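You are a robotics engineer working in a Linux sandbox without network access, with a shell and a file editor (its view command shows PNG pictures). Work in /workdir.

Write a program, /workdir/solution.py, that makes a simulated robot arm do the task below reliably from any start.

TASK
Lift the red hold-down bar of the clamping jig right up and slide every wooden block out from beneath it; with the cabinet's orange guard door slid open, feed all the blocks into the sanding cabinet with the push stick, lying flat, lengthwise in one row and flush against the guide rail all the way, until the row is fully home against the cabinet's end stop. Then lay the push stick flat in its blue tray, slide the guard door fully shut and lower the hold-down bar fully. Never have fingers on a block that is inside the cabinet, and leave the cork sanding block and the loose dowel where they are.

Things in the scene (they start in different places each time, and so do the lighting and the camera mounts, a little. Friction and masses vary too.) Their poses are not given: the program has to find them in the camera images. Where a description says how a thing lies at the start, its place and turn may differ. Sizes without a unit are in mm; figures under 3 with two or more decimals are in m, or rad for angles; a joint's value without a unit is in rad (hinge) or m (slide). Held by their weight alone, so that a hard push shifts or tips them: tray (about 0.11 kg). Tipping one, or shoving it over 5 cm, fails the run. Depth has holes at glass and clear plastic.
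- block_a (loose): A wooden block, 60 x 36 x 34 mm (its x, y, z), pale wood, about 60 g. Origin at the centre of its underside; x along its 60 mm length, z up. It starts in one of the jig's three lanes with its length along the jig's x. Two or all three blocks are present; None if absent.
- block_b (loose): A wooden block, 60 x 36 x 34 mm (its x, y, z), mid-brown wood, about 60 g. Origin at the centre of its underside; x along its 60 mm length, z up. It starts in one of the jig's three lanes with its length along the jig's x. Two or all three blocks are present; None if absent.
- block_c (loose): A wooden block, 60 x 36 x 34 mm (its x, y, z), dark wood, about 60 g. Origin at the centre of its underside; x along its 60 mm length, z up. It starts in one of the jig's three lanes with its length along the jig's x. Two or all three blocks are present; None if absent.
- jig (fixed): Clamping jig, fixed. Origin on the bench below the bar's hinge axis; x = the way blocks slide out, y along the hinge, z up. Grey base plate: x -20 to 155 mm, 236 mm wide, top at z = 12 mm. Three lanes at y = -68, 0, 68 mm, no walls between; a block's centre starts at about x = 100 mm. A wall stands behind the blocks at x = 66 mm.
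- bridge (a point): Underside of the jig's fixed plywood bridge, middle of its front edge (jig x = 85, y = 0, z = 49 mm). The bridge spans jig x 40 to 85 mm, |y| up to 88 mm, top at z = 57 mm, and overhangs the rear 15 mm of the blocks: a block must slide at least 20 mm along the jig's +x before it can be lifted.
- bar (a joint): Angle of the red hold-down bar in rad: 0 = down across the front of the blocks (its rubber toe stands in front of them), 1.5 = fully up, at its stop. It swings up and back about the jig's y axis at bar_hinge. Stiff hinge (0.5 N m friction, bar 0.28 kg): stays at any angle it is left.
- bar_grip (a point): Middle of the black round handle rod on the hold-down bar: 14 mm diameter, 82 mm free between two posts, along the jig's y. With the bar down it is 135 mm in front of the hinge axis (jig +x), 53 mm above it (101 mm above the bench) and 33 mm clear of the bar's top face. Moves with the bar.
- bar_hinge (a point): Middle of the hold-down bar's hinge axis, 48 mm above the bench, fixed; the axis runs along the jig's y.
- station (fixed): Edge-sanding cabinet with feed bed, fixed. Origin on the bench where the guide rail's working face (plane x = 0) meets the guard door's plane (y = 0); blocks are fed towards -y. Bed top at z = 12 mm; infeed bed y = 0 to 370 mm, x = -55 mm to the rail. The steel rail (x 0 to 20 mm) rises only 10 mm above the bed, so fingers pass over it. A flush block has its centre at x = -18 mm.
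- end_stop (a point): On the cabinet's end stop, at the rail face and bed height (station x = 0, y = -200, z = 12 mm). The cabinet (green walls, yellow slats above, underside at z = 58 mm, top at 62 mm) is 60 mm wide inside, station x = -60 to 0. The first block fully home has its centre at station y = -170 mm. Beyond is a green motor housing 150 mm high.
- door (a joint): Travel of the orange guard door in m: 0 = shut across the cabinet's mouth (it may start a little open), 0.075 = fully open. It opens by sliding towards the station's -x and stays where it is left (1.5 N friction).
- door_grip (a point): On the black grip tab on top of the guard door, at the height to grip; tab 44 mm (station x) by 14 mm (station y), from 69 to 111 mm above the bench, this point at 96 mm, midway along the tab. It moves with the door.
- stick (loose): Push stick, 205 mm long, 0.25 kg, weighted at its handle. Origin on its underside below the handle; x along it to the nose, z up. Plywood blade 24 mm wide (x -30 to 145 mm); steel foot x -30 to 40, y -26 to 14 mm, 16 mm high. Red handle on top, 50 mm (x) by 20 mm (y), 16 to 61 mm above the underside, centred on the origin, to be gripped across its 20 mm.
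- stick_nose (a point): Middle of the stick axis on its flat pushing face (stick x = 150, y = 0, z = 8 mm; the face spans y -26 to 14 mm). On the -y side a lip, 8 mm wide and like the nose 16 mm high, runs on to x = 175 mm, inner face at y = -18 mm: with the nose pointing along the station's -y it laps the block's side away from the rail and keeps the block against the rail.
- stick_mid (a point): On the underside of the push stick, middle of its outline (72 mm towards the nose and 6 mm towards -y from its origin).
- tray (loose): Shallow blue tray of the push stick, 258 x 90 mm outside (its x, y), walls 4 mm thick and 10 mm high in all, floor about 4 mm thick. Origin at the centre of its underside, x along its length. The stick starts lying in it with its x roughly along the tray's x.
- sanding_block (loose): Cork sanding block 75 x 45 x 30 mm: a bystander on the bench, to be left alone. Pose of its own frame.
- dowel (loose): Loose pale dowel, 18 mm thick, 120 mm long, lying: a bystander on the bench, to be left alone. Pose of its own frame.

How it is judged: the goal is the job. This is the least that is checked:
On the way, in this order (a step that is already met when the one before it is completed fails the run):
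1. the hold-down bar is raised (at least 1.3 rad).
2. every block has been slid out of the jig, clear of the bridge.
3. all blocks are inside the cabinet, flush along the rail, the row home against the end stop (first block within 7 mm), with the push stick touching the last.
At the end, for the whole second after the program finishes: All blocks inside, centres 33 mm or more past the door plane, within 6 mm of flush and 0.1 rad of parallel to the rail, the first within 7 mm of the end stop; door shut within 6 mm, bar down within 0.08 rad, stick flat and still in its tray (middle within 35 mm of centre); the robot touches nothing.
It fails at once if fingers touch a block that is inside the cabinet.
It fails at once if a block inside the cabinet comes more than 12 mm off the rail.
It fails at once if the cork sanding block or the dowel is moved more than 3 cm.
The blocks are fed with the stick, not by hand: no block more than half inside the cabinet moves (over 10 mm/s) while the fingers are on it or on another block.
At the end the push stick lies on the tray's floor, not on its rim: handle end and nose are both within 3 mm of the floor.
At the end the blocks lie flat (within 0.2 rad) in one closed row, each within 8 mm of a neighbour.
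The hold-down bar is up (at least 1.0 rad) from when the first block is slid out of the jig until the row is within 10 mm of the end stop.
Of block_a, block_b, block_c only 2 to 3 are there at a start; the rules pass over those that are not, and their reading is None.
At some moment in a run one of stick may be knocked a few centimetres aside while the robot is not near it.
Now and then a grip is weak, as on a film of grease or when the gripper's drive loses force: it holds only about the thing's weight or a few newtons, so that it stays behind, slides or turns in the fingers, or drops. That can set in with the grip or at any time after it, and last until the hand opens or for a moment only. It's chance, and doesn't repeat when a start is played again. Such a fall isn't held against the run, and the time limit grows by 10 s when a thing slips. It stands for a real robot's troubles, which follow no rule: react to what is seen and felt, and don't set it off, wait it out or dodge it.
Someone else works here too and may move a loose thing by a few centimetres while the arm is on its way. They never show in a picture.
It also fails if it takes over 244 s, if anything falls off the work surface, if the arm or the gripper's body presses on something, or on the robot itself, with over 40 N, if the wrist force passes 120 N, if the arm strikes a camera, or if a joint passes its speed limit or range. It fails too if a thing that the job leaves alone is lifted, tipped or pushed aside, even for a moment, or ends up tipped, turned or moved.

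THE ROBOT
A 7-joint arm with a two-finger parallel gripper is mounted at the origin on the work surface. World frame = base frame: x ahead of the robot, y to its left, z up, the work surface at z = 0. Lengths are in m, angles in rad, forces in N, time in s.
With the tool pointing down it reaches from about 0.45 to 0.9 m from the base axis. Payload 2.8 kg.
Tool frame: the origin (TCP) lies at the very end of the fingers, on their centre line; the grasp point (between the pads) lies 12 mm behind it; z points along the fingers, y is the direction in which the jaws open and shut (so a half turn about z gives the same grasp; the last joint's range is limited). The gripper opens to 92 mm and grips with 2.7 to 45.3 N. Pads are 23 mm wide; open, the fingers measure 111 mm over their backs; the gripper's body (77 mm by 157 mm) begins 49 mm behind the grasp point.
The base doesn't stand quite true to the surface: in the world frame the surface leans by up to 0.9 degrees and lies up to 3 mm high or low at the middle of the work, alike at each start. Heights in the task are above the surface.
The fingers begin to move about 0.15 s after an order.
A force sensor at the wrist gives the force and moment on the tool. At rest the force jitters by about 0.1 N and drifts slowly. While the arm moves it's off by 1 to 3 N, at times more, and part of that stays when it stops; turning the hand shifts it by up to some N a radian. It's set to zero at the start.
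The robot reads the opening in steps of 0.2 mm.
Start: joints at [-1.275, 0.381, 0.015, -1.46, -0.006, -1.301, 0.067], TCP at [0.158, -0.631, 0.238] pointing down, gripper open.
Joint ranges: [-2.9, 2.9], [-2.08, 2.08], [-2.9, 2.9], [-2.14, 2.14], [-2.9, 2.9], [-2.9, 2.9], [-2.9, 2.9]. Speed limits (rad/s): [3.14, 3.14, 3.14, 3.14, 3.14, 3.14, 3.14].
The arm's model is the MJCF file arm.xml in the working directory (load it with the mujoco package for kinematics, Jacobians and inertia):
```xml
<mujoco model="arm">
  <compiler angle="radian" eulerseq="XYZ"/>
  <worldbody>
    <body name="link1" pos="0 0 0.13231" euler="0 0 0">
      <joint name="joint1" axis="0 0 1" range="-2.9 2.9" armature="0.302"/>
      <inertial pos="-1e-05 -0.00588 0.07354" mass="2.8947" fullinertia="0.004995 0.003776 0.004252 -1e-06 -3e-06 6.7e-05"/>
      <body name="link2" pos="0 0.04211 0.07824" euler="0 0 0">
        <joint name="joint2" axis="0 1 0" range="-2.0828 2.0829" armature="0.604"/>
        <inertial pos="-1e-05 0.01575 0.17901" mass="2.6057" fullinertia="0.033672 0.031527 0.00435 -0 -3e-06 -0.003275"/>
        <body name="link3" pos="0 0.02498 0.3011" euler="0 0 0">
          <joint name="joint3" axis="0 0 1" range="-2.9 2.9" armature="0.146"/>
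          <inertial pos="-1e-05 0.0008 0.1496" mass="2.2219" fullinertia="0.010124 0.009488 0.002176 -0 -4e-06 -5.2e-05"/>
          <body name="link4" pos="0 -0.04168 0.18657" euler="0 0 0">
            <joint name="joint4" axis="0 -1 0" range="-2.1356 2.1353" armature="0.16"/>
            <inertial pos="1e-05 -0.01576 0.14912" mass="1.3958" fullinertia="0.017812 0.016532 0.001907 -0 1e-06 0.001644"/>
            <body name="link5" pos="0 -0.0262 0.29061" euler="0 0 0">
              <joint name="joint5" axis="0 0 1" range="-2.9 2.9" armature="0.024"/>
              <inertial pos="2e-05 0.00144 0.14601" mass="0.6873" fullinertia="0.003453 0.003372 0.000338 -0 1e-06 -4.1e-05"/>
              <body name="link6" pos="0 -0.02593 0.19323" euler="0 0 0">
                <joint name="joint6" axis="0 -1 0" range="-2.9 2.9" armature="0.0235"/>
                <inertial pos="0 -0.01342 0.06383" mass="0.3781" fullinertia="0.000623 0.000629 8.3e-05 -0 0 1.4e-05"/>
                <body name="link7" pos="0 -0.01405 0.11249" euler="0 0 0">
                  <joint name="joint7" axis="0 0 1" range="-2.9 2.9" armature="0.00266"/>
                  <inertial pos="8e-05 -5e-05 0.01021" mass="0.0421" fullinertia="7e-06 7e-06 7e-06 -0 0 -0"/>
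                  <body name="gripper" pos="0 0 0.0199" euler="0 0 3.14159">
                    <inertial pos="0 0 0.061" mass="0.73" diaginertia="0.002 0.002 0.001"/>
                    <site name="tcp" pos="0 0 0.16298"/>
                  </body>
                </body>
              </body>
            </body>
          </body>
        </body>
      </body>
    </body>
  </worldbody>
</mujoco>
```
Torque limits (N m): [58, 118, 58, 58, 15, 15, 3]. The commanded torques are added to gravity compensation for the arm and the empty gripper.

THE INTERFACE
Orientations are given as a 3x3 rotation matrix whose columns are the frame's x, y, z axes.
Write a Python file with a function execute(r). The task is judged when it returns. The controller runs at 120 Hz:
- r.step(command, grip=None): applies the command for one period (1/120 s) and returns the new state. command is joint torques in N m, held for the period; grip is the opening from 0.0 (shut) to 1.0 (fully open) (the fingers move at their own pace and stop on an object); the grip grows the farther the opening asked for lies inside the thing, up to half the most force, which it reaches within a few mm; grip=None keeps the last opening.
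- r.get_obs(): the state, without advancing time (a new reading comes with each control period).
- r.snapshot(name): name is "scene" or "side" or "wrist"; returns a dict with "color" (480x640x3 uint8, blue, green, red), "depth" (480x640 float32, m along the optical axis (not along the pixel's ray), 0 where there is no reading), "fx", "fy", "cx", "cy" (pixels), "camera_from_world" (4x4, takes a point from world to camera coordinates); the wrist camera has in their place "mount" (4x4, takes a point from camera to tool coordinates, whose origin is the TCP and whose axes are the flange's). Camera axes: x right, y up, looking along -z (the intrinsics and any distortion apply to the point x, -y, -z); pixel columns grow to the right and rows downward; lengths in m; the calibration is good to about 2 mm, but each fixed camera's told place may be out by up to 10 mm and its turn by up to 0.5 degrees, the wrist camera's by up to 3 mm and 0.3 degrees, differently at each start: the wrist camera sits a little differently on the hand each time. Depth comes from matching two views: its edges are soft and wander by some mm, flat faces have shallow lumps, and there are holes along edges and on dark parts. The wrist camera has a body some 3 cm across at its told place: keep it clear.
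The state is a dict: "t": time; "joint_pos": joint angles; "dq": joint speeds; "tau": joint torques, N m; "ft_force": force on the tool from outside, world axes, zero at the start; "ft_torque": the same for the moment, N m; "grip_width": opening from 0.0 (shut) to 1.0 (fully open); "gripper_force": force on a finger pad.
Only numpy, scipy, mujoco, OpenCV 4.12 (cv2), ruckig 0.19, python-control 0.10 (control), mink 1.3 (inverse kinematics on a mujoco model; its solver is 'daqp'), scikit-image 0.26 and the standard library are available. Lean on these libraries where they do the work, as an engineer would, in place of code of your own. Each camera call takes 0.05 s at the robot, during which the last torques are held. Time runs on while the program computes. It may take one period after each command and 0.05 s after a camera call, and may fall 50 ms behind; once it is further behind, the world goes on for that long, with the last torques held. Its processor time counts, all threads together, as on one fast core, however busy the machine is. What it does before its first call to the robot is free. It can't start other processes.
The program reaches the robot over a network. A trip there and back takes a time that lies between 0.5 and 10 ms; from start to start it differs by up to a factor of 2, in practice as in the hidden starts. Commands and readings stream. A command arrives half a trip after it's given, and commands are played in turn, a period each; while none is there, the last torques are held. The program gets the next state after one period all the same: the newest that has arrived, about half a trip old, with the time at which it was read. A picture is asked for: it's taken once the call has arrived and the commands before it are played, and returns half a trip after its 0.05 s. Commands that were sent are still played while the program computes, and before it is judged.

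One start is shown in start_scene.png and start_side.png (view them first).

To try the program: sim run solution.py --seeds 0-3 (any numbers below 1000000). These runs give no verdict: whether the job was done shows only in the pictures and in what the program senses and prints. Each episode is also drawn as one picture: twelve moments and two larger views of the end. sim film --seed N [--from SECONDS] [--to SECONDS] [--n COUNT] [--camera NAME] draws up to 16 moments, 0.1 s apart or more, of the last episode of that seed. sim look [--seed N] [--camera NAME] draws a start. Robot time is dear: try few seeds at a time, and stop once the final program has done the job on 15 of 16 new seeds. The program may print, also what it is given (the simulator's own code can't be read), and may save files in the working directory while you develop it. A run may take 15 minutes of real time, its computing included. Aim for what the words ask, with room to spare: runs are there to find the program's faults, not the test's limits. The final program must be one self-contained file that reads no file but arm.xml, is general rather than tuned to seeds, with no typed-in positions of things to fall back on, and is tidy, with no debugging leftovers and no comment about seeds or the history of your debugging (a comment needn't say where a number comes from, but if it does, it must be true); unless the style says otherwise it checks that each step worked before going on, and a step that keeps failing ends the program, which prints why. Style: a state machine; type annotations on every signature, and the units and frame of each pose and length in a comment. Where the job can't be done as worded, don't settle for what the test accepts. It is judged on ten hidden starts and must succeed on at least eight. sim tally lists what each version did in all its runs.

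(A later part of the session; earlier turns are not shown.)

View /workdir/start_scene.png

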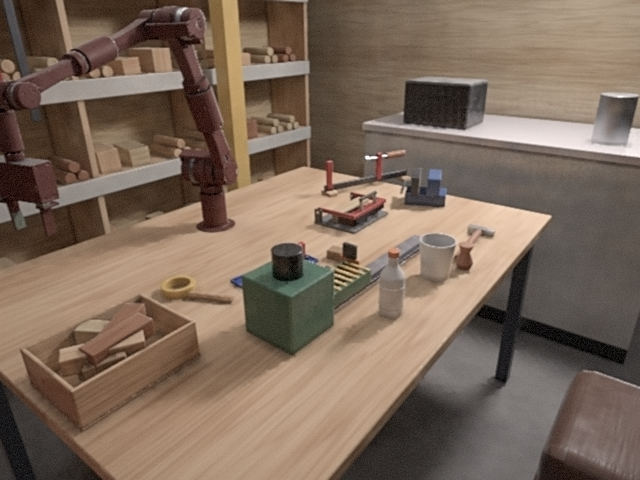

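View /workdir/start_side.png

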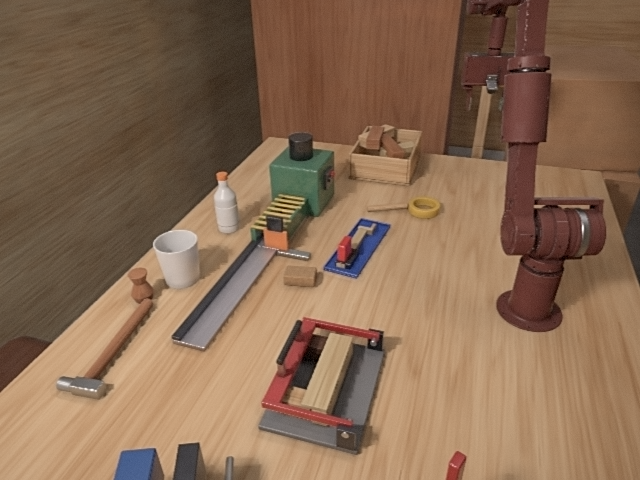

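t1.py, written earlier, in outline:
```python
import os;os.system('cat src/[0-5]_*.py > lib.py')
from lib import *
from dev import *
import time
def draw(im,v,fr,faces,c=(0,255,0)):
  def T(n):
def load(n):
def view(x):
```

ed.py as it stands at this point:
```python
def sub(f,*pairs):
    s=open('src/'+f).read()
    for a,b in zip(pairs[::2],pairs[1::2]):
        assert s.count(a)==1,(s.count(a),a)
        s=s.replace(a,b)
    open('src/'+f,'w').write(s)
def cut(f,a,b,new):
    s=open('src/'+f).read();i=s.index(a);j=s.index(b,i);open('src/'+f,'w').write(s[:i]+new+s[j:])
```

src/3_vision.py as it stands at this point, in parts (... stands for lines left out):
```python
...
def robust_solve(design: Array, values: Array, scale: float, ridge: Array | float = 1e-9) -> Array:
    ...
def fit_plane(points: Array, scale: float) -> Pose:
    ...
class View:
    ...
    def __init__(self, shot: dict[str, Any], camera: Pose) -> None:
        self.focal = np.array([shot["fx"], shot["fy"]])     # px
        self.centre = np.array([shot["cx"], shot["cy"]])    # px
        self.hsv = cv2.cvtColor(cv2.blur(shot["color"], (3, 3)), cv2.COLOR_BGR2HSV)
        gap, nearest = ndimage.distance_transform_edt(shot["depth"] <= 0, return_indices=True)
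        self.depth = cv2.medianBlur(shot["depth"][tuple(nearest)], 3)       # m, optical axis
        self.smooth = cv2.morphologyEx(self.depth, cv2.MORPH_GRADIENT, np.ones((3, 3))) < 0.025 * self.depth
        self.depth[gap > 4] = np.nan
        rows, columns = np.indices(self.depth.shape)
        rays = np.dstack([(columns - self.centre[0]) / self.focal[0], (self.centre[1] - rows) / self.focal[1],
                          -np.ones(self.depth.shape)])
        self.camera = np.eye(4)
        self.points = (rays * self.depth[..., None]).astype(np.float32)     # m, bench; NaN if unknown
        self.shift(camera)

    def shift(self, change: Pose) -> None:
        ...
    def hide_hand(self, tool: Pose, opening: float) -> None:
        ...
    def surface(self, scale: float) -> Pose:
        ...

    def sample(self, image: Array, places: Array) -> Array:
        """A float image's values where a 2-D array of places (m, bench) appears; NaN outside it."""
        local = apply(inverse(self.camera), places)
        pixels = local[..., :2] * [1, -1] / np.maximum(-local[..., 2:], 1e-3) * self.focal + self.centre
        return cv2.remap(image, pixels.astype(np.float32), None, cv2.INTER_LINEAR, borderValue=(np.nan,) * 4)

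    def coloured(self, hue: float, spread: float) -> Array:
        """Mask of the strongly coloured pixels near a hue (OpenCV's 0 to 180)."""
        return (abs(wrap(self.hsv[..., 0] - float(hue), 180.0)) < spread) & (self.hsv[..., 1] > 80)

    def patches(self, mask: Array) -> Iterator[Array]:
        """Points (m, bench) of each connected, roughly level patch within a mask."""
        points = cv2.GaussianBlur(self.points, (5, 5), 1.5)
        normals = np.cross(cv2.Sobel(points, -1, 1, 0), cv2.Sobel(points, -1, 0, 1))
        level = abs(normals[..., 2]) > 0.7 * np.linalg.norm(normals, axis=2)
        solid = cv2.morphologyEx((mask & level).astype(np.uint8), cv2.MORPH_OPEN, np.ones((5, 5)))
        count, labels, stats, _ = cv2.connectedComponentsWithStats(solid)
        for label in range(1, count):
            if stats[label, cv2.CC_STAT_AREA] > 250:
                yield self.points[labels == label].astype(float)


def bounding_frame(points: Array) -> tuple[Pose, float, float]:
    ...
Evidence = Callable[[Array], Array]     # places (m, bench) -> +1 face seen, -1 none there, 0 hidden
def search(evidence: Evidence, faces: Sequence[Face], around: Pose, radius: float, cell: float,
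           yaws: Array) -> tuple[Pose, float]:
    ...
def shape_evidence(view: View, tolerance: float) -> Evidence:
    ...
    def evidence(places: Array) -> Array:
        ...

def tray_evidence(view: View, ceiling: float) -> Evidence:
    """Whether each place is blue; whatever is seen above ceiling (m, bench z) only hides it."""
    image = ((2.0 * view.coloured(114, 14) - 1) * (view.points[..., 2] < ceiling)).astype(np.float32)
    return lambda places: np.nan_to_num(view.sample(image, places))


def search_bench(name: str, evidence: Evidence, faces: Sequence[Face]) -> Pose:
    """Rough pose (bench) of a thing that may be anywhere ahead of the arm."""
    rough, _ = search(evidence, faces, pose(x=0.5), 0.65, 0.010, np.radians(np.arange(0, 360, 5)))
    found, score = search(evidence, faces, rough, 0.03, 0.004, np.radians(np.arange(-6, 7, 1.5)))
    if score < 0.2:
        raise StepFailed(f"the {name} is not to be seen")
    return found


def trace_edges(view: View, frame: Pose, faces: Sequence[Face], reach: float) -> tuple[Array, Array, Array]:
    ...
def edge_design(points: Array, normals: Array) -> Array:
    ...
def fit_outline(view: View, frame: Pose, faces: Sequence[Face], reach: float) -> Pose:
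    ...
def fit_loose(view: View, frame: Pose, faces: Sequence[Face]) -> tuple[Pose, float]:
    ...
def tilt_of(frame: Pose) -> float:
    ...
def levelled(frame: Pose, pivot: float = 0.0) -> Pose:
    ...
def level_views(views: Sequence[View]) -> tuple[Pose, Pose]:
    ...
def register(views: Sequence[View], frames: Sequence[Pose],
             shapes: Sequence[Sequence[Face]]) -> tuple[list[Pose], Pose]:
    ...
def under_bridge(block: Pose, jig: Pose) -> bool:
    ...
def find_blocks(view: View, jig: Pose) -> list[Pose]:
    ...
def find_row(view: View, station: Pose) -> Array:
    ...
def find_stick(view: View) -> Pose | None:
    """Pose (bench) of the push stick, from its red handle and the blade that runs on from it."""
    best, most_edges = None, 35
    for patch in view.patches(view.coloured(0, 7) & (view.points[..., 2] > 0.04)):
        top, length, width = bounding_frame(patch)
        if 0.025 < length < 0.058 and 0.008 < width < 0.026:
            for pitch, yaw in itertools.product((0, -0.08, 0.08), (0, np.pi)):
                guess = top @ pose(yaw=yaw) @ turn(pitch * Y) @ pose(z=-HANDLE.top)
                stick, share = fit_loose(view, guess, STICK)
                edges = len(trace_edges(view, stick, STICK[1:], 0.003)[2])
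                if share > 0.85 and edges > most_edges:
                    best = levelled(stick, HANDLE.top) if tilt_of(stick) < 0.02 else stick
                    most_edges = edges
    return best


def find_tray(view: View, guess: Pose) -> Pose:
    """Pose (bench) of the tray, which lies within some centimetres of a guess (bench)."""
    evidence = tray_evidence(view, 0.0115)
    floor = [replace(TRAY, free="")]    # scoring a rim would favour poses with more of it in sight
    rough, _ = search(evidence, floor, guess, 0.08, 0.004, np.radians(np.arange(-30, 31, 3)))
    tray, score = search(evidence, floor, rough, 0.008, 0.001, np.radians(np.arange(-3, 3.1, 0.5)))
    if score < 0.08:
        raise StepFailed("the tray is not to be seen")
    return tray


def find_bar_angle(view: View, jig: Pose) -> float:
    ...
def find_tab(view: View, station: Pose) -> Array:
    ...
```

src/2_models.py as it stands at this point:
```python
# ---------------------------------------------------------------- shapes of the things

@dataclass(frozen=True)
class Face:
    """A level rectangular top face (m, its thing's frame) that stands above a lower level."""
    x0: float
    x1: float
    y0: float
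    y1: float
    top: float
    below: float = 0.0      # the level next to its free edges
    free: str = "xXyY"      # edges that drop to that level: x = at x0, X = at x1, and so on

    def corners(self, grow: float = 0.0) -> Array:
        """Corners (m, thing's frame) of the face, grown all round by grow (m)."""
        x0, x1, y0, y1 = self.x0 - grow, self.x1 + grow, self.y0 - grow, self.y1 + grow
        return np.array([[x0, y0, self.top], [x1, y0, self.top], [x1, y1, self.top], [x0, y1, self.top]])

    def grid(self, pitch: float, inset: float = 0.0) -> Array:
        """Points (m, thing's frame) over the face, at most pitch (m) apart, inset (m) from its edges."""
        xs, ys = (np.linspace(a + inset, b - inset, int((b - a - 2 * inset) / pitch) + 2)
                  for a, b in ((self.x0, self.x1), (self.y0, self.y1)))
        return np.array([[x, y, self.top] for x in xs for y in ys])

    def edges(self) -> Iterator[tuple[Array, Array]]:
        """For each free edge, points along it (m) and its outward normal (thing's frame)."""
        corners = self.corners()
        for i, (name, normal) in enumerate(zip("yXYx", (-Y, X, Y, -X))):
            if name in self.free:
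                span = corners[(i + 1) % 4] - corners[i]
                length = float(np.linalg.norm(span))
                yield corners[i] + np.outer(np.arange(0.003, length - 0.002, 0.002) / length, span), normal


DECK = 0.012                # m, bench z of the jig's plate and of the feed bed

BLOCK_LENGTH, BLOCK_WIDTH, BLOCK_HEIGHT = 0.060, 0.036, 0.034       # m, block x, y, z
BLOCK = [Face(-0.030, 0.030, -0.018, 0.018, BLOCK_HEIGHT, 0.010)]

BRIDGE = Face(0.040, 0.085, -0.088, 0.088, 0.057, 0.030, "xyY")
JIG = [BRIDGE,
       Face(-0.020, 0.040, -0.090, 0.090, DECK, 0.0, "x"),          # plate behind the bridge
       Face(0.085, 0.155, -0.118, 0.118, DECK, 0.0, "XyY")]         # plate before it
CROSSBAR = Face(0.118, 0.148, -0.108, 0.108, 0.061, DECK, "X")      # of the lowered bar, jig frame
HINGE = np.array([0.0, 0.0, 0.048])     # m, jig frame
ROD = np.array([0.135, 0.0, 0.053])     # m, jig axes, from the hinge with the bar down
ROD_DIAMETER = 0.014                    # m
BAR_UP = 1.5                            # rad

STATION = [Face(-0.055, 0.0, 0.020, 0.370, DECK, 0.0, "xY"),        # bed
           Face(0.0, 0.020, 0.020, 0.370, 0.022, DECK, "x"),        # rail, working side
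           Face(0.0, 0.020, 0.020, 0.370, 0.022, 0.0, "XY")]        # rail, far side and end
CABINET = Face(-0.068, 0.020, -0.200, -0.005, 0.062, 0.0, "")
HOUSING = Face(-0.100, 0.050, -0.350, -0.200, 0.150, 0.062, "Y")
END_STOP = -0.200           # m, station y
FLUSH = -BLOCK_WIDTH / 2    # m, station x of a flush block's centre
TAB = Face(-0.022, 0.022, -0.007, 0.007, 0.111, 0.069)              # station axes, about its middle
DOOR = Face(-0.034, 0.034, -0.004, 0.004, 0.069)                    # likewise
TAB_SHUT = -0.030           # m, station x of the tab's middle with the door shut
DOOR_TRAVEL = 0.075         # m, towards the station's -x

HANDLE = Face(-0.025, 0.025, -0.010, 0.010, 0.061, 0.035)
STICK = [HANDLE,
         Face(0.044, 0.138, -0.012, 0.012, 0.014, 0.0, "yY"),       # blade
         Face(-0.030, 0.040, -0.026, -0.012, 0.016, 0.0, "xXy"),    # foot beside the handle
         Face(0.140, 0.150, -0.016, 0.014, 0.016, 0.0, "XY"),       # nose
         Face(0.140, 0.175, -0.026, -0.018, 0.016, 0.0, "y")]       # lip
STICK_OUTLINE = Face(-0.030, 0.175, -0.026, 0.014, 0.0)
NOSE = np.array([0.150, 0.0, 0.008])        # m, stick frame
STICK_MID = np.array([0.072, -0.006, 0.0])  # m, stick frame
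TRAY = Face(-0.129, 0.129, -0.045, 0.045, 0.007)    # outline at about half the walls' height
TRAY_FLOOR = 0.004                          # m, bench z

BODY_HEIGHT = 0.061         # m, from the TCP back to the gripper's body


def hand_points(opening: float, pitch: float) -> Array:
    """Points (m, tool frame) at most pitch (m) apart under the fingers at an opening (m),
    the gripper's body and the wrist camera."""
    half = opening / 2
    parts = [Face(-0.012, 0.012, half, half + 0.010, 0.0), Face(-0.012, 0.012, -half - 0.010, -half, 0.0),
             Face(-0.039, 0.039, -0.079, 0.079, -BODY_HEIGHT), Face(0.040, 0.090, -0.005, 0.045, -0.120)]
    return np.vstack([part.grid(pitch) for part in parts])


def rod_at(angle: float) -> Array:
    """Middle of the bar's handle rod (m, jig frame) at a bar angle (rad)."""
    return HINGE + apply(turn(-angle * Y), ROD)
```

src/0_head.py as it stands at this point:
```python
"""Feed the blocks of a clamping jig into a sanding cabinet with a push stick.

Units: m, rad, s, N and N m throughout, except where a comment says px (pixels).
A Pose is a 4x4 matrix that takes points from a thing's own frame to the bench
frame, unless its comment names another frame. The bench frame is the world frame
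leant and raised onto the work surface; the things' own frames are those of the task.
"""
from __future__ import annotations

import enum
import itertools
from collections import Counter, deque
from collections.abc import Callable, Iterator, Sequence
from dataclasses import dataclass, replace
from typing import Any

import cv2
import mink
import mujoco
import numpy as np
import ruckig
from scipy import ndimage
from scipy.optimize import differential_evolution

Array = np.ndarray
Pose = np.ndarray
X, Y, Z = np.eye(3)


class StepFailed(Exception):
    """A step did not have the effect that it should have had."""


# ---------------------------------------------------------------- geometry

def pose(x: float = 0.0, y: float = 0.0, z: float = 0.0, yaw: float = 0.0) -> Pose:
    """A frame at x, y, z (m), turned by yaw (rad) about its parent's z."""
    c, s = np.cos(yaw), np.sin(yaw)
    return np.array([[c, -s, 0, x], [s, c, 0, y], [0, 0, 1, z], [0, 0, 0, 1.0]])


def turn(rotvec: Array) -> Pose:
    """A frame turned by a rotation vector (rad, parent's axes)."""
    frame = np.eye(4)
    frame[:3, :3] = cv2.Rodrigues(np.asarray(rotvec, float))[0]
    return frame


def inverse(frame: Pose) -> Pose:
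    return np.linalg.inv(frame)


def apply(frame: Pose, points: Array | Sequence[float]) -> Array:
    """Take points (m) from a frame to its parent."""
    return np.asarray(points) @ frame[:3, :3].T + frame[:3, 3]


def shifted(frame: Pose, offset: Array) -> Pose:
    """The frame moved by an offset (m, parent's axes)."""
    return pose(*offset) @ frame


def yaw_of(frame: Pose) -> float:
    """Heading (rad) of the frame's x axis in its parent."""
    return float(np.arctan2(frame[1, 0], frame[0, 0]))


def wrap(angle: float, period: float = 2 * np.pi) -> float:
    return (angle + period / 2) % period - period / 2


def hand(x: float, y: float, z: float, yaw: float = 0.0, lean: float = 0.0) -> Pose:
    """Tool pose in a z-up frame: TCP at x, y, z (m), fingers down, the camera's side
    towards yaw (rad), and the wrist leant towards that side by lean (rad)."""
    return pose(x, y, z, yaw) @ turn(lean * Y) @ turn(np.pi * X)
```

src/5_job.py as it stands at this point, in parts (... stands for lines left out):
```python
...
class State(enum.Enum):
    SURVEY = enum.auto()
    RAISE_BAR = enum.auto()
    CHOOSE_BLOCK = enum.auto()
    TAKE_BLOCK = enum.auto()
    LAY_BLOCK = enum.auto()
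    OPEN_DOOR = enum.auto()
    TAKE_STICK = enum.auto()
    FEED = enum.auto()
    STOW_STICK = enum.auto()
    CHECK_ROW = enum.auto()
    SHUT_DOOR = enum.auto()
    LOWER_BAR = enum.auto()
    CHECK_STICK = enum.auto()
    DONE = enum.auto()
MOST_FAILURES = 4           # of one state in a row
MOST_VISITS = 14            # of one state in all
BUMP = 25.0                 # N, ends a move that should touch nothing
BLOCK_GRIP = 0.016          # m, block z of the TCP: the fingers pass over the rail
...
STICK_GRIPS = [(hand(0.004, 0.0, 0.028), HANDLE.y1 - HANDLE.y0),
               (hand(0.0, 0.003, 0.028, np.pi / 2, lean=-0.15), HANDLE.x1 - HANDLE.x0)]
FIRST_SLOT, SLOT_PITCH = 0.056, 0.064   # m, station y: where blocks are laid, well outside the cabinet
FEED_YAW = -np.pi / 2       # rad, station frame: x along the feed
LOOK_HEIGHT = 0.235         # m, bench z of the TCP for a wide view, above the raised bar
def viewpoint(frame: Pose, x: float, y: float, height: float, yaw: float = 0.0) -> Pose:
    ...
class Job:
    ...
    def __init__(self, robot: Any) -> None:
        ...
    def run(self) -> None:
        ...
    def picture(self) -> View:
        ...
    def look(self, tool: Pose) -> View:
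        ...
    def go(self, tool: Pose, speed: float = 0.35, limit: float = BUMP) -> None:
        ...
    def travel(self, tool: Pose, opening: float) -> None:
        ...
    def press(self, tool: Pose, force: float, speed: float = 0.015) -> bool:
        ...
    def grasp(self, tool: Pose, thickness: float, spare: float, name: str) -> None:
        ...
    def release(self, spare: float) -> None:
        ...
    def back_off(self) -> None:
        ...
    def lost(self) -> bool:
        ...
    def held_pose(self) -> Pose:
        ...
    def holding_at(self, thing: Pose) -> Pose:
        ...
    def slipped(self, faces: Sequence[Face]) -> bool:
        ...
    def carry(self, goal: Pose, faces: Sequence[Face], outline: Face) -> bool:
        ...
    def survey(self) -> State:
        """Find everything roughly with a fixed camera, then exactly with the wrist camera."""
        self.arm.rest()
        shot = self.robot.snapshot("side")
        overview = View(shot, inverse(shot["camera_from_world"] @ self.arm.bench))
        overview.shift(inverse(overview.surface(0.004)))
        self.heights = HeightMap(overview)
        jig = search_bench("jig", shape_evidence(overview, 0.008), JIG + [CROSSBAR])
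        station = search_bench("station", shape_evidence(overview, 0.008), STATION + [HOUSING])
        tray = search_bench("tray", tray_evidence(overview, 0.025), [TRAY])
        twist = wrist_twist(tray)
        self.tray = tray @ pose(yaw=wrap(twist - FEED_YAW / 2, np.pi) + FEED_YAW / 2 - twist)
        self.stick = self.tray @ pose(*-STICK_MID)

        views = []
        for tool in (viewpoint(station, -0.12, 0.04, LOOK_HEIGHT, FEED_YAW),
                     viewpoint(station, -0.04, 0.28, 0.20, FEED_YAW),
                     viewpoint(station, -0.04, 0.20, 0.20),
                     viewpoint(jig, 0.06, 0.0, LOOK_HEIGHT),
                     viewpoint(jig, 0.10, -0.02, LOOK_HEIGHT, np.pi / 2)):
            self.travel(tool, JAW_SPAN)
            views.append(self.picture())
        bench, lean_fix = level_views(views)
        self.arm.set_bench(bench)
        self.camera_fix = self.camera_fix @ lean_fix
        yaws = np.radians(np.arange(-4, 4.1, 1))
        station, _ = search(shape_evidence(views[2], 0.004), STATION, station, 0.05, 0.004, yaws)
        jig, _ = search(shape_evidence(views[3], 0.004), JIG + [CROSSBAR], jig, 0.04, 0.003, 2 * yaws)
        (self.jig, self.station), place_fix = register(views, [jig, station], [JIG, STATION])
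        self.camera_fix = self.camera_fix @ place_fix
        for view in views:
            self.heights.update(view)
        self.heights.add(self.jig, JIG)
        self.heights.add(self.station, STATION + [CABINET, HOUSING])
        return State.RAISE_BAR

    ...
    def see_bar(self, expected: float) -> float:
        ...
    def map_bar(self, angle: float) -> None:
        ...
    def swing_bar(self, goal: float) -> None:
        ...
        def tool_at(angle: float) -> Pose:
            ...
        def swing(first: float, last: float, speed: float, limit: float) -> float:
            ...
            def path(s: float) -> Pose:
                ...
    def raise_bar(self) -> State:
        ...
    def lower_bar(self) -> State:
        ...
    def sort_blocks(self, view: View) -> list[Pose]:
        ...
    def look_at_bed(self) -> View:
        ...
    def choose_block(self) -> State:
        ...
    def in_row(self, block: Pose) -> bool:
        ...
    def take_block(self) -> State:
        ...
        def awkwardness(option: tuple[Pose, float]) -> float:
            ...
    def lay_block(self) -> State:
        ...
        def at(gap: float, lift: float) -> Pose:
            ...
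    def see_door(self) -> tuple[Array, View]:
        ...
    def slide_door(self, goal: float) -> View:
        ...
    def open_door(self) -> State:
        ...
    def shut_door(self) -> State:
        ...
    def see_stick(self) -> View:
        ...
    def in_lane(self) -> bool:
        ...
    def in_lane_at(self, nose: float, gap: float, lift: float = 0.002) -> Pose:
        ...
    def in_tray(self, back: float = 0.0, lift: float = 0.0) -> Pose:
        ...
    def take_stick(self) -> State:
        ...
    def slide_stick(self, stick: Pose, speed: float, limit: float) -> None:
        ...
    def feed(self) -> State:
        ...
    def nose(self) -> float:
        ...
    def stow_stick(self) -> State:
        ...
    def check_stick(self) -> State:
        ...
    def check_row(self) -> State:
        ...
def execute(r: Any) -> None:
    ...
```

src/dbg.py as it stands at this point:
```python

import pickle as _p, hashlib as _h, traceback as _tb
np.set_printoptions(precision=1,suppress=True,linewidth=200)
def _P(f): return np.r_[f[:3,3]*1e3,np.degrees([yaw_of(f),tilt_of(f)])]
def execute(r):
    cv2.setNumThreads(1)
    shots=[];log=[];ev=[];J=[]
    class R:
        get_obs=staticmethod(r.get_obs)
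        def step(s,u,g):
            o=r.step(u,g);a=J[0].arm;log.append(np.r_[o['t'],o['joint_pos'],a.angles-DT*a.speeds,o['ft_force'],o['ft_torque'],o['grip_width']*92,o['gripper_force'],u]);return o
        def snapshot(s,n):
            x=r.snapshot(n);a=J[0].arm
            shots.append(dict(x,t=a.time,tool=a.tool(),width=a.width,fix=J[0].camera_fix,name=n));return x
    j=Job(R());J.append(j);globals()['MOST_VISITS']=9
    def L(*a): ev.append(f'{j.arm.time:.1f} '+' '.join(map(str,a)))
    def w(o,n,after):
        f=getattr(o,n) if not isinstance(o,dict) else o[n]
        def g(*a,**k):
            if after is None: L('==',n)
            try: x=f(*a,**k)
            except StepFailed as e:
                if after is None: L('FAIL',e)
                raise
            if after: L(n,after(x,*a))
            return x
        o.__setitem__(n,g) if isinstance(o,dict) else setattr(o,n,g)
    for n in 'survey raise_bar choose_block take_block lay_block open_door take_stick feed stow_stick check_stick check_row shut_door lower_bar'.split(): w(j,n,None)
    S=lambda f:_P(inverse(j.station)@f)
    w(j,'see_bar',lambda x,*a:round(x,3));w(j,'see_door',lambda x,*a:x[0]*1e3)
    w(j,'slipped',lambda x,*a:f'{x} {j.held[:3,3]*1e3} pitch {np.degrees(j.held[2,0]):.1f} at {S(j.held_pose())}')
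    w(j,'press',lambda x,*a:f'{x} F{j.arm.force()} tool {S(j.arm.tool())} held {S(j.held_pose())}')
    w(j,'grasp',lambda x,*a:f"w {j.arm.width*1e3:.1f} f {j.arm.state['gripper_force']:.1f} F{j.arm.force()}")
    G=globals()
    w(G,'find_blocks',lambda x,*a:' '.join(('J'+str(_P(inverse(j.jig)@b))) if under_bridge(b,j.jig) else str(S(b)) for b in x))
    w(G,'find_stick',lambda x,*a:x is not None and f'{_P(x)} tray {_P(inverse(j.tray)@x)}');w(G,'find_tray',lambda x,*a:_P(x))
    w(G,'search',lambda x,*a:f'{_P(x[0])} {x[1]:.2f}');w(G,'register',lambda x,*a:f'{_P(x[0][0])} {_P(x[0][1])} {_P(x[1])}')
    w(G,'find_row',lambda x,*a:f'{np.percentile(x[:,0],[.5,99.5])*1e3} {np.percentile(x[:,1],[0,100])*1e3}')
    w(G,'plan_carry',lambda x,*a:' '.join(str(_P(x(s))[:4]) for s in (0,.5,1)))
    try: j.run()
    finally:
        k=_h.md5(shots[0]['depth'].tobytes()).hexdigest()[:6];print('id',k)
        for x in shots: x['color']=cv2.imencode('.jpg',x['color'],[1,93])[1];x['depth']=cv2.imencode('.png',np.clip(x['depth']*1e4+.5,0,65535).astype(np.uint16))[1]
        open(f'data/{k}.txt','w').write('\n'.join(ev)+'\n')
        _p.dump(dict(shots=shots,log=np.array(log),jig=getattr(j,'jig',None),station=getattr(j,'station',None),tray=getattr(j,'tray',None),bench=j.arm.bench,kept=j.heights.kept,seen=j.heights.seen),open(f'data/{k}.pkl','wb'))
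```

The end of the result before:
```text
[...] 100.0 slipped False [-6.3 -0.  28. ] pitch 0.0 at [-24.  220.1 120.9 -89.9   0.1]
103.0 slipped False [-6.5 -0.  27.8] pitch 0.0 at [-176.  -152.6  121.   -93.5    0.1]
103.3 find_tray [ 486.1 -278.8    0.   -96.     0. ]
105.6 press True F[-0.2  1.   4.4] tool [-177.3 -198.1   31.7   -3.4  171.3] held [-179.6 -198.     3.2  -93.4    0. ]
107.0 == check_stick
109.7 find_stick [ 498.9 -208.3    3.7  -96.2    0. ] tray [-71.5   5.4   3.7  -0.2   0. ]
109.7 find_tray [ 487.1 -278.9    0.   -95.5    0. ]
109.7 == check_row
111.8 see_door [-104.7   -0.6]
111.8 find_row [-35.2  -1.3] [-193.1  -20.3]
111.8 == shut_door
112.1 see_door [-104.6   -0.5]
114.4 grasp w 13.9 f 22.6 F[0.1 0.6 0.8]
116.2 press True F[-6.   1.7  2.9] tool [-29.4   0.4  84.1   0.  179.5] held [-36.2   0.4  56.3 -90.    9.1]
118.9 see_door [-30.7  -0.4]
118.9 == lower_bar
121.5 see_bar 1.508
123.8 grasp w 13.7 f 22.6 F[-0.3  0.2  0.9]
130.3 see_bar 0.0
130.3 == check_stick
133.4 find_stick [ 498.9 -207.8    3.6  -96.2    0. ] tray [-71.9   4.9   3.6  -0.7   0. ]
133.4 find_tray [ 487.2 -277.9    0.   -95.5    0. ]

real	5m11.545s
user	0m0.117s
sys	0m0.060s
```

```bash
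cd /workdir; for s in 5 6 7 8 9 10 11; do sed -n '3p;5p;7p' data/s$s.txt | tr '\n' ' '; echo; done; python -c "
from t1 import *
o=[]
for n in (2,8,9,10,11):
    x=load(n)['shots'][0];v=View(x,inverse(x['camera_from_world']));v.shift(inverse(v.surface(.004)))
    c=x['color'];b=(c[...,0].astype(int)-c[...,2]>20);b[330:]=0;print(np.percentile(v.hsv[b],[10,50,90],axis=0).T.ravel(),np.nanpercentile(v.points[b][:,2],[10,50,90]))
    h=cv2.applyColorMap(np.clip(np.nan_to_num(v.points[...,2]+.01)/.07*255,0,255).astype(np.uint8),cv2.COLORMAP_TURBO)
    o.append(np.vstack([c[100:330,200:450],h[100:330,200:450],(v.coloured(114,14)[...,None]*np.uint8([255]*3))[100:330,200:450]]))
cv2.imwrite('m.png',cv2.resize(np.hstack(o),None,fx=1.5,fy=1.5))"
```

View /workdir/m.png

```text
0.0 search [386. 350.   0.  -3.   0.] 0.62 0.0 search [668. -24.   0.  -3.   0.] 0.76 0.0 search [ 430.3 -106.     0.    85.     0. ] 0.45 
0.0 search [386. 356.   0.   0.   0.] 0.59 0.0 search [664.   6.   0.   0.   0.] 0.79 0.0 search [ 410.3 -164.     0.    95.     0. ] 0.44 
0.0 search [374. 370.   0.   0.   0.] 0.59 0.0 search [674. -28.   0.   0.   0.] 0.76 0.0 search [450. -20.   0. -95.   0.] 0.37 
0.0 search [390. 330.   0.   0.   0.] 0.64 0.0 search [664. -80.   0.   0.   0.] 0.77 0.0 search [901.5  12.8   0.  129.    0. ] 0.18 
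0.0 search [414. 256.   0.   0.   0.] 0.60 0.0 search [682.4 -74.7   0.    3.5   0. ] 0.73 0.0 search [860.  20.   0. -45.   0.] 0.14 
0.0 search [364.  374.    0.    4.5   0. ] 0.60 0.0 search [654. -30.   0.   0.   0.] 0.76 0.0 search [913.3  12.3   0.  -52.    0. ] 0.19 
0.0 search [429.3 212.    0.   -5.    0. ] 0.60 0.0 search [692.  -90.    0.    1.5   0. ] 0.71 0.0 search [ 430. -160.    0.   90.    0.] 0.18 
[114.  116.  122.   77.  118.  145.   78.   98.5 116. ] [0.0025 0.0055 0.0093]
[118. 119. 124.  70.  86.  98.  96. 109. 120.] [0.0025 0.0047 0.007 ]
[117.  120.  125.   70.   83.   97.   90.  108.5 122. ] [0.001  0.0033 0.007 ]
[117. 120. 125.  65.  81.  98. 102. 116. 130.] [0.0032 0.0054 0.0083]
[117. 120. 126.  67.  88. 105. 109. 128. 144.] [0.0017 0.0042 0.0071]
```

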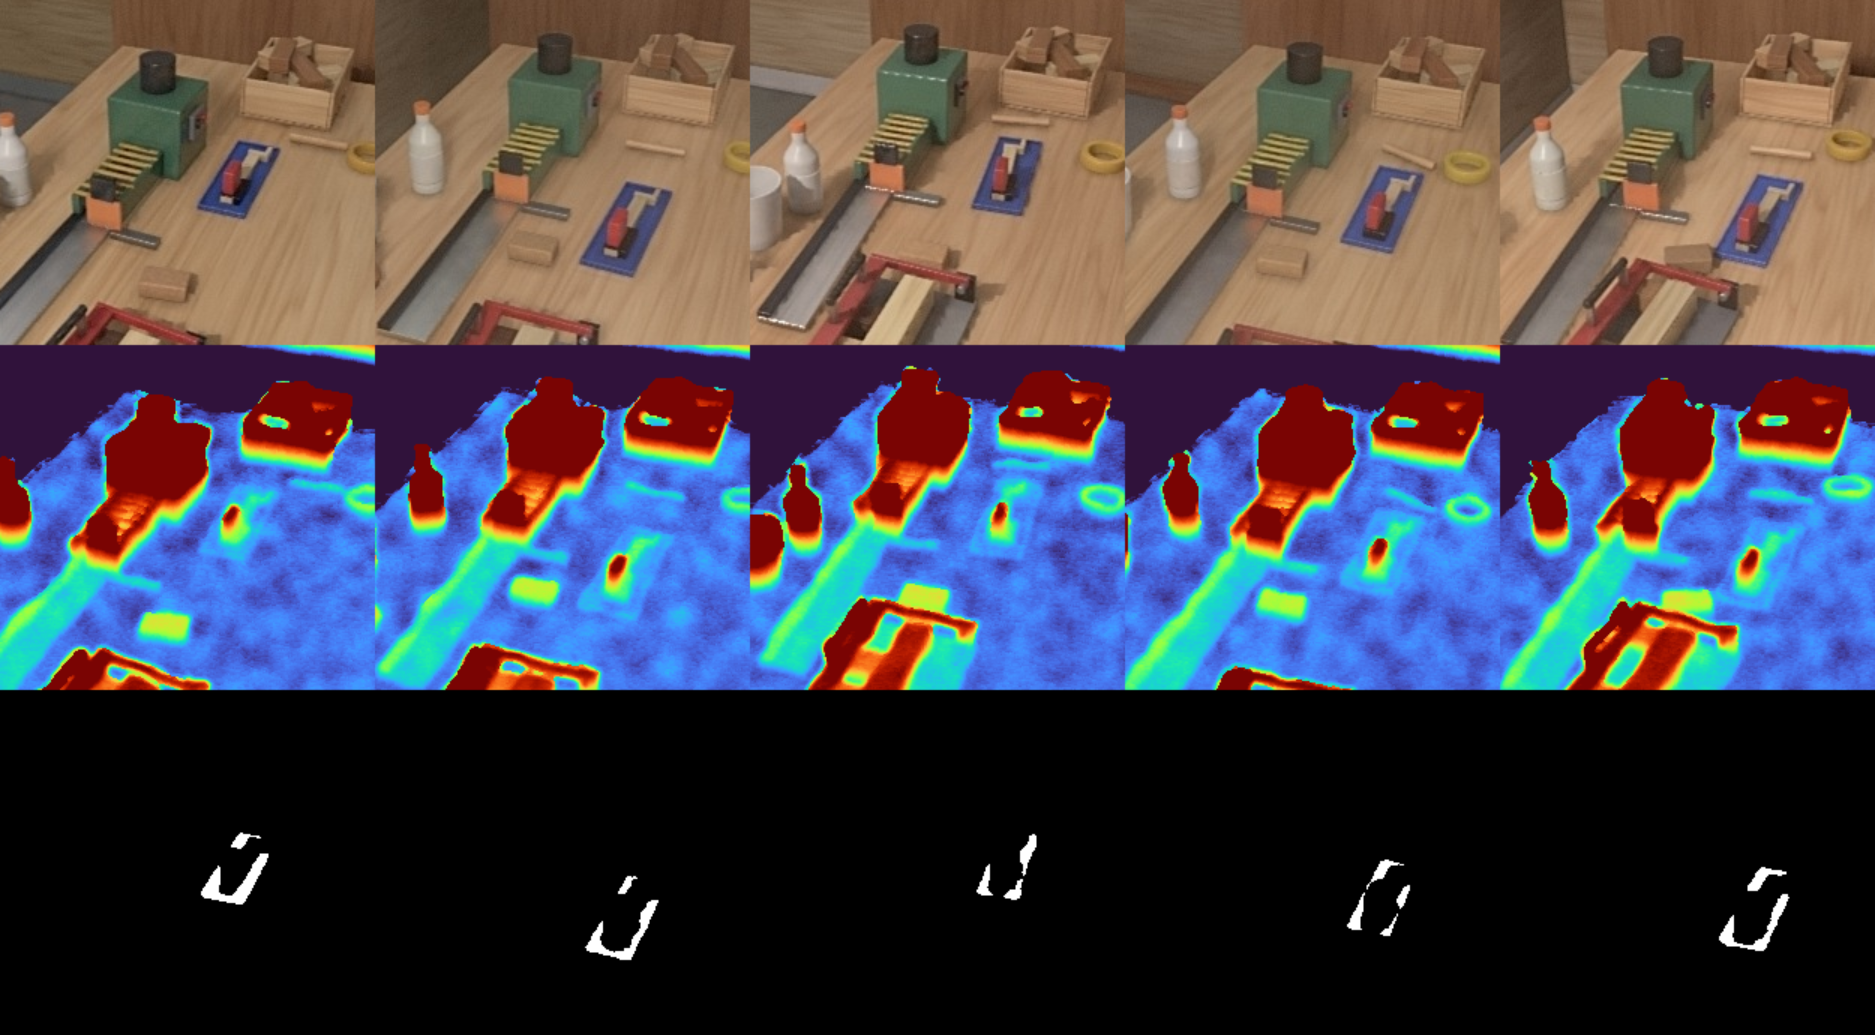

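```bash
cd /workdir; python - <<'E'
from ed import *
cut('3_vision.py',"    def coloured","    def patches","")
sub('3_vision.py','''self.hsv = cv2.cvtColor(cv2.blur(shot["color"], (3, 3)), cv2.COLOR_BGR2HSV)''','''self.colour = shot["color"]''',
'''    image = ((2.0 * view.coloured(114, 14) - 1) * (view.points[..., 2] < ceiling)).astype(np.float32)
''','''    blue, green, _ = cv2.split(cv2.blur(view.colour.astype(np.float32), (3, 3)))
    blueness = (blue - green) / (blue + green + 10)     # grey gives 0, wood less
    image = ((1.0 * (blueness > 0.06) - (blueness < 0)) * (view.points[..., 2] < ceiling)).astype(np.float32)
''','''    floor = [replace(TRAY, free="")]    # scoring a rim would favour poses with more of it in sight
''','',"floor, guess","[TRAY], guess","floor, rough","[TRAY], rough",
"view.coloured(0, 7) & (view.points[..., 2] > 0.04)","abs(view.points[..., 2] - HANDLE.top - 0.015) < 0.026","from its red handle","from the top of its handle",
"faces: Sequence[Face]) -> Pose:\n    \"\"\"Rough","faces: Sequence[Face], least_score: float) -> Pose:\n    \"\"\"Rough","score < 0.2:","score < least_score:")
sub('2_models.py',"0.045, 0.007)    #","0.045, 0.007, free=\"\")   #")
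sub('0_head.py',"dataclass, replace","dataclass")
sub('5_job.py',"JIG + [CROSSBAR])\n","JIG + [CROSSBAR], 0.35)\n","STATION + [HOUSING])","STATION + [HOUSING], 0.35)","0.025), [TRAY])","0.013), [TRAY], 0.08)")
E
cat > probe3.py <<'E'
import pickle,hashlib
def execute(r):
    s=r.snapshot('side');k=hashlib.md5(s['depth'].tobytes()).hexdigest()[:6];pickle.dump(s,open(f'data/{k}.pkl','wb'));print('id',k)
E
sim run probe3.py --seeds 12-43 > out.txt; awk '/^seed [0-9]+:/{s=$2;sub(":","",s)} /^ +id /{system("mv data/"$2".pkl data/v"s".pkl")}' out.txt
cat > t4.py <<'E'
from t1 import *
import lib
np.set_printoptions(precision=2)
sc=[];f=lib.search
def g(*a): x=f(*a);sc.append(x[1]);return x
lib.search=g;o=[]
for n in range(8,44):
    x=pickle.load(open(f'data/v{n}.pkl','rb')) if n>11 else load(n)['shots'][0]
    v=View(x,inverse(x['camera_from_world']));v.shift(inverse(v.surface(.004)));sc.clear()
    j=search_bench('j',shape_evidence(v,.008),JIG+[CROSSBAR],0);s=search_bench('s',shape_evidence(v,.008),STATION+[HOUSING],0);t=search_bench('t',tray_evidence(v,.013),[TRAY],0)
    p=apply(inverse(s),v.points[v.smooth&(v.points[...,2]>.08)&(v.points[...,2]<.22)]);p=p[(p[:,0]>.02)&(p[:,1]>-.01)&(p[:,1]<.45)]
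    print(n,P(j)[[0,1,3]],P(s)[[0,1,3]],P(t)[[0,1,3]],np.array(sc),'tall x',round(p[:,0].min()*1e3) if len(p) else None)
    H=HeightMap(v);im=cv2.applyColorMap(np.clip(H.seen.T/.15*255,0,255).astype(np.uint8),cv2.COLORMAP_TURBO)
    for fr,fs in((j,JIG),(s,STATION),(t,[TRAY])):
        for a in fs: r,c=H.cells(*apply(fr,a.corners()).T[:2]);cv2.polylines(im,[np.c_[r,c].astype(np.int32)],True,(255,255,255))
    o.append(im[110:370,75:285][::-1])
cv2.imwrite('m.png',np.vstack([np.hstack(o[i:i+9]) for i in range(0,36,9)]))
E
OMP_NUM_THREADS=1 python t4.py
```

View /workdir/m.png

```text
8 [0.39 0.33 0.  ] [ 0.66 -0.08  0.  ] [ 0.42 -0.1   1.54] [0.65 0.64 0.78 0.77 0.32 0.3 ] tall x 106
9 [0.41 0.26 0.  ] [ 0.68 -0.07  0.06] [ 0.45 -0.24 -1.48] [0.53 0.6  0.67 0.73 0.29 0.31] tall x 56
10 [0.36 0.37 0.08] [ 0.65 -0.03  0.  ] [ 0.43 -0.16  1.57] [0.54 0.6  0.75 0.76 0.38 0.35] tall x 149
11 [ 0.43  0.21 -0.09] [ 0.69 -0.09  0.03] [ 0.43 -0.15  1.52] [0.49 0.6  0.7  0.71 0.34 0.34] tall x 81
12 [ 0.46  0.2  -0.08] [0.71 0.   0.  ] [ 0.47 -0.21 -1.4 ] [0.49 0.59 0.67 0.7  0.34 0.38] tall x 75
13 [0.38 0.28 0.  ] [ 0.64 -0.03  0.03] [ 0.43 -0.2   1.72] [0.55 0.63 0.66 0.71 0.39 0.41] tall x 119
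14 [0.39 0.31 0.  ] [ 0.68 -0.03  0.03] [ 0.45 -0.21  1.6 ] [0.52 0.6  0.78 0.78 0.37 0.35] tall x 112
15 [ 0.38  0.29 -0.05] [ 0.66 -0.04  0.  ] [ 0.44 -0.13  1.62] [0.58 0.61 0.77 0.77 0.37 0.39] tall x 109
16 [0.39 0.33 0.  ] [ 0.65 -0.1   0.03] [ 0.43 -0.22 -1.48] [0.54 0.6  0.64 0.71 0.34 0.35] tall x 107
17 [0.36 0.39 0.  ] [ 0.63 -0.02 -0.03] [ 0.44 -0.22  1.62] [0.55 0.61 0.78 0.77 0.36 0.36] tall x 131
18 [ 0.36  0.35 -0.09] [ 0.7 -0.   0. ] [ 0.47 -0.03  1.54] [0.54 0.6  0.75 0.74 0.36 0.37] tall x 108
19 [ 0.4   0.33 -0.09] [ 0.7  -0.09 -0.03] [ 0.47 -0.14  1.54] [0.52 0.6  0.78 0.8  0.35 0.35] tall x 76
20 [0.43 0.3  0.  ] [0.69 0.02 0.  ] [ 0.46 -0.09  1.57] [0.58 0.59 0.75 0.76 0.38 0.38] tall x 104
21 [ 0.33  0.36 -0.08] [ 0.65 -0.06  0.  ] [ 0.41 -0.13  1.46] [0.5  0.6  0.81 0.8  0.33 0.34] tall x 91
22 [ 0.42  0.22 -0.05] [ 0.67 -0.08  0.  ] [ 0.45 -0.13  1.52] [0.57 0.61 0.74 0.71 0.26 0.3 ] tall x 56
23 [0.27 0.33 0.  ] [ 0.65 -0.04  0.03] [ 0.43 -0.04 -1.48] [0.54 0.62 0.73 0.77 0.4  0.42] tall x 144
24 [0.34 0.35 0.  ] [ 0.68 -0.02 -0.03] [ 0.46 -0.13 -1.48] [0.57 0.62 0.69 0.74 0.37 0.38] tall x 94
25 [0.33 0.28 0.  ] [ 0.64 -0.11 -0.05] [ 0.41 -0.22 -1.48] [0.55 0.61 0.69 0.75 0.33 0.34] tall x 146
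26 [0.39 0.3  0.05] [ 0.69 -0.02 -0.03] [ 0.44 -0.09 -1.51] [0.54 0.6  0.75 0.78 0.37 0.38] tall x 80
27 [ 0.41  0.27 -0.08] [ 0.66 -0.05 -0.06] [ 0.44 -0.15 -1.43] [0.58 0.61 0.69 0.74 0.36 0.38] tall x 77
28 [ 0.38  0.31 -0.09] [ 0.65 -0.09  0.05] [ 0.4  -0.26  1.57] [0.51 0.59 0.68 0.73 0.35 0.37] tall x 97
29 [ 0.32  0.34 -0.05] [ 0.61 -0.14 -0.03] [ 0.4  -0.18  1.6 ] [0.58 0.63 0.71 0.75 0.35 0.35] tall x 174
30 [0.37 0.39 0.09] [ 0.63 -0.1   0.  ] [ 0.41 -0.21  1.48] [0.52 0.61 0.74 0.73 0.3  0.33] tall x 136
31 [0.38 0.23 0.  ] [ 0.64 -0.06 -0.03] [ 0.42 -0.13  1.6 ] [0.53 0.6  0.75 0.79 0.45 0.43] tall x 99
32 [0.45 0.39 0.  ] [ 0.7  -0.01 -0.05] [ 0.46 -0.06  1.57] [0.54 0.63 0.71 0.72 0.39 0.4 ] tall x 70
33 [ 0.4   0.39 -0.05] [ 0.69 -0.04  0.  ] [ 0.44 -0.06  1.48] [0.58 0.62 0.74 0.77 0.31 0.33] tall x 95
34 [ 0.34  0.31 -0.05] [ 0.6  -0.03 -0.06] [ 0.39 -0.2   1.66] [0.57 0.61 0.62 0.76 0.39 0.41] tall x 140
35 [0.34 0.36 0.  ] [ 0.67  0.01 -0.03] [ 0.43 -0.15  1.66] [0.54 0.61 0.72 0.76 0.35 0.4 ] tall x 74
36 [ 0.41  0.36 -0.05] [ 0.66 -0.01  0.  ] [ 0.43 -0.19 -1.48] [0.56 0.61 0.73 0.73 0.33 0.37] tall x 106
37 [0.42 0.31 0.03] [ 0.65 -0.08 -0.06] [ 0.44 -0.11  1.52] [0.52 0.59 0.66 0.73 0.32 0.34] tall x 59
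38 [0.42 0.22 0.  ] [ 0.7  -0.06  0.  ] [ 0.44 -0.18  1.57] [0.58 0.61 0.74 0.76 0.36 0.37] tall x 129
39 [ 0.37  0.34 -0.09] [ 0.68 -0.06  0.  ] [ 0.5  -0.24 -1.71] [0.53 0.62 0.74 0.77 0.3  0.31] tall x 73
40 [ 0.38  0.31 -0.09] [ 0.64 -0.11 -0.03] [ 0.43 -0.08  1.46] [0.51 0.62 0.73 0.75 0.35 0.37] tall x 112
41 [0.34 0.29 0.08] [ 0.65 -0.09  0.  ] [ 0.42 -0.2   1.68] [0.53 0.58 0.73 0.76 0.31 0.34] tall x 91
42 [ 0.36  0.26 -0.03] [ 0.67 -0.03 -0.05] [ 0.44 -0.15  1.48] [0.57 0.6  0.68 0.75 0.31 0.35] tall x 56
43 [0.39 0.3  0.09] [ 0.66 -0.09  0.  ] [ 0.42 -0.24  1.6 ] [0.54 0.59 0.75 0.73 0.37 0.37] tall x 74
```

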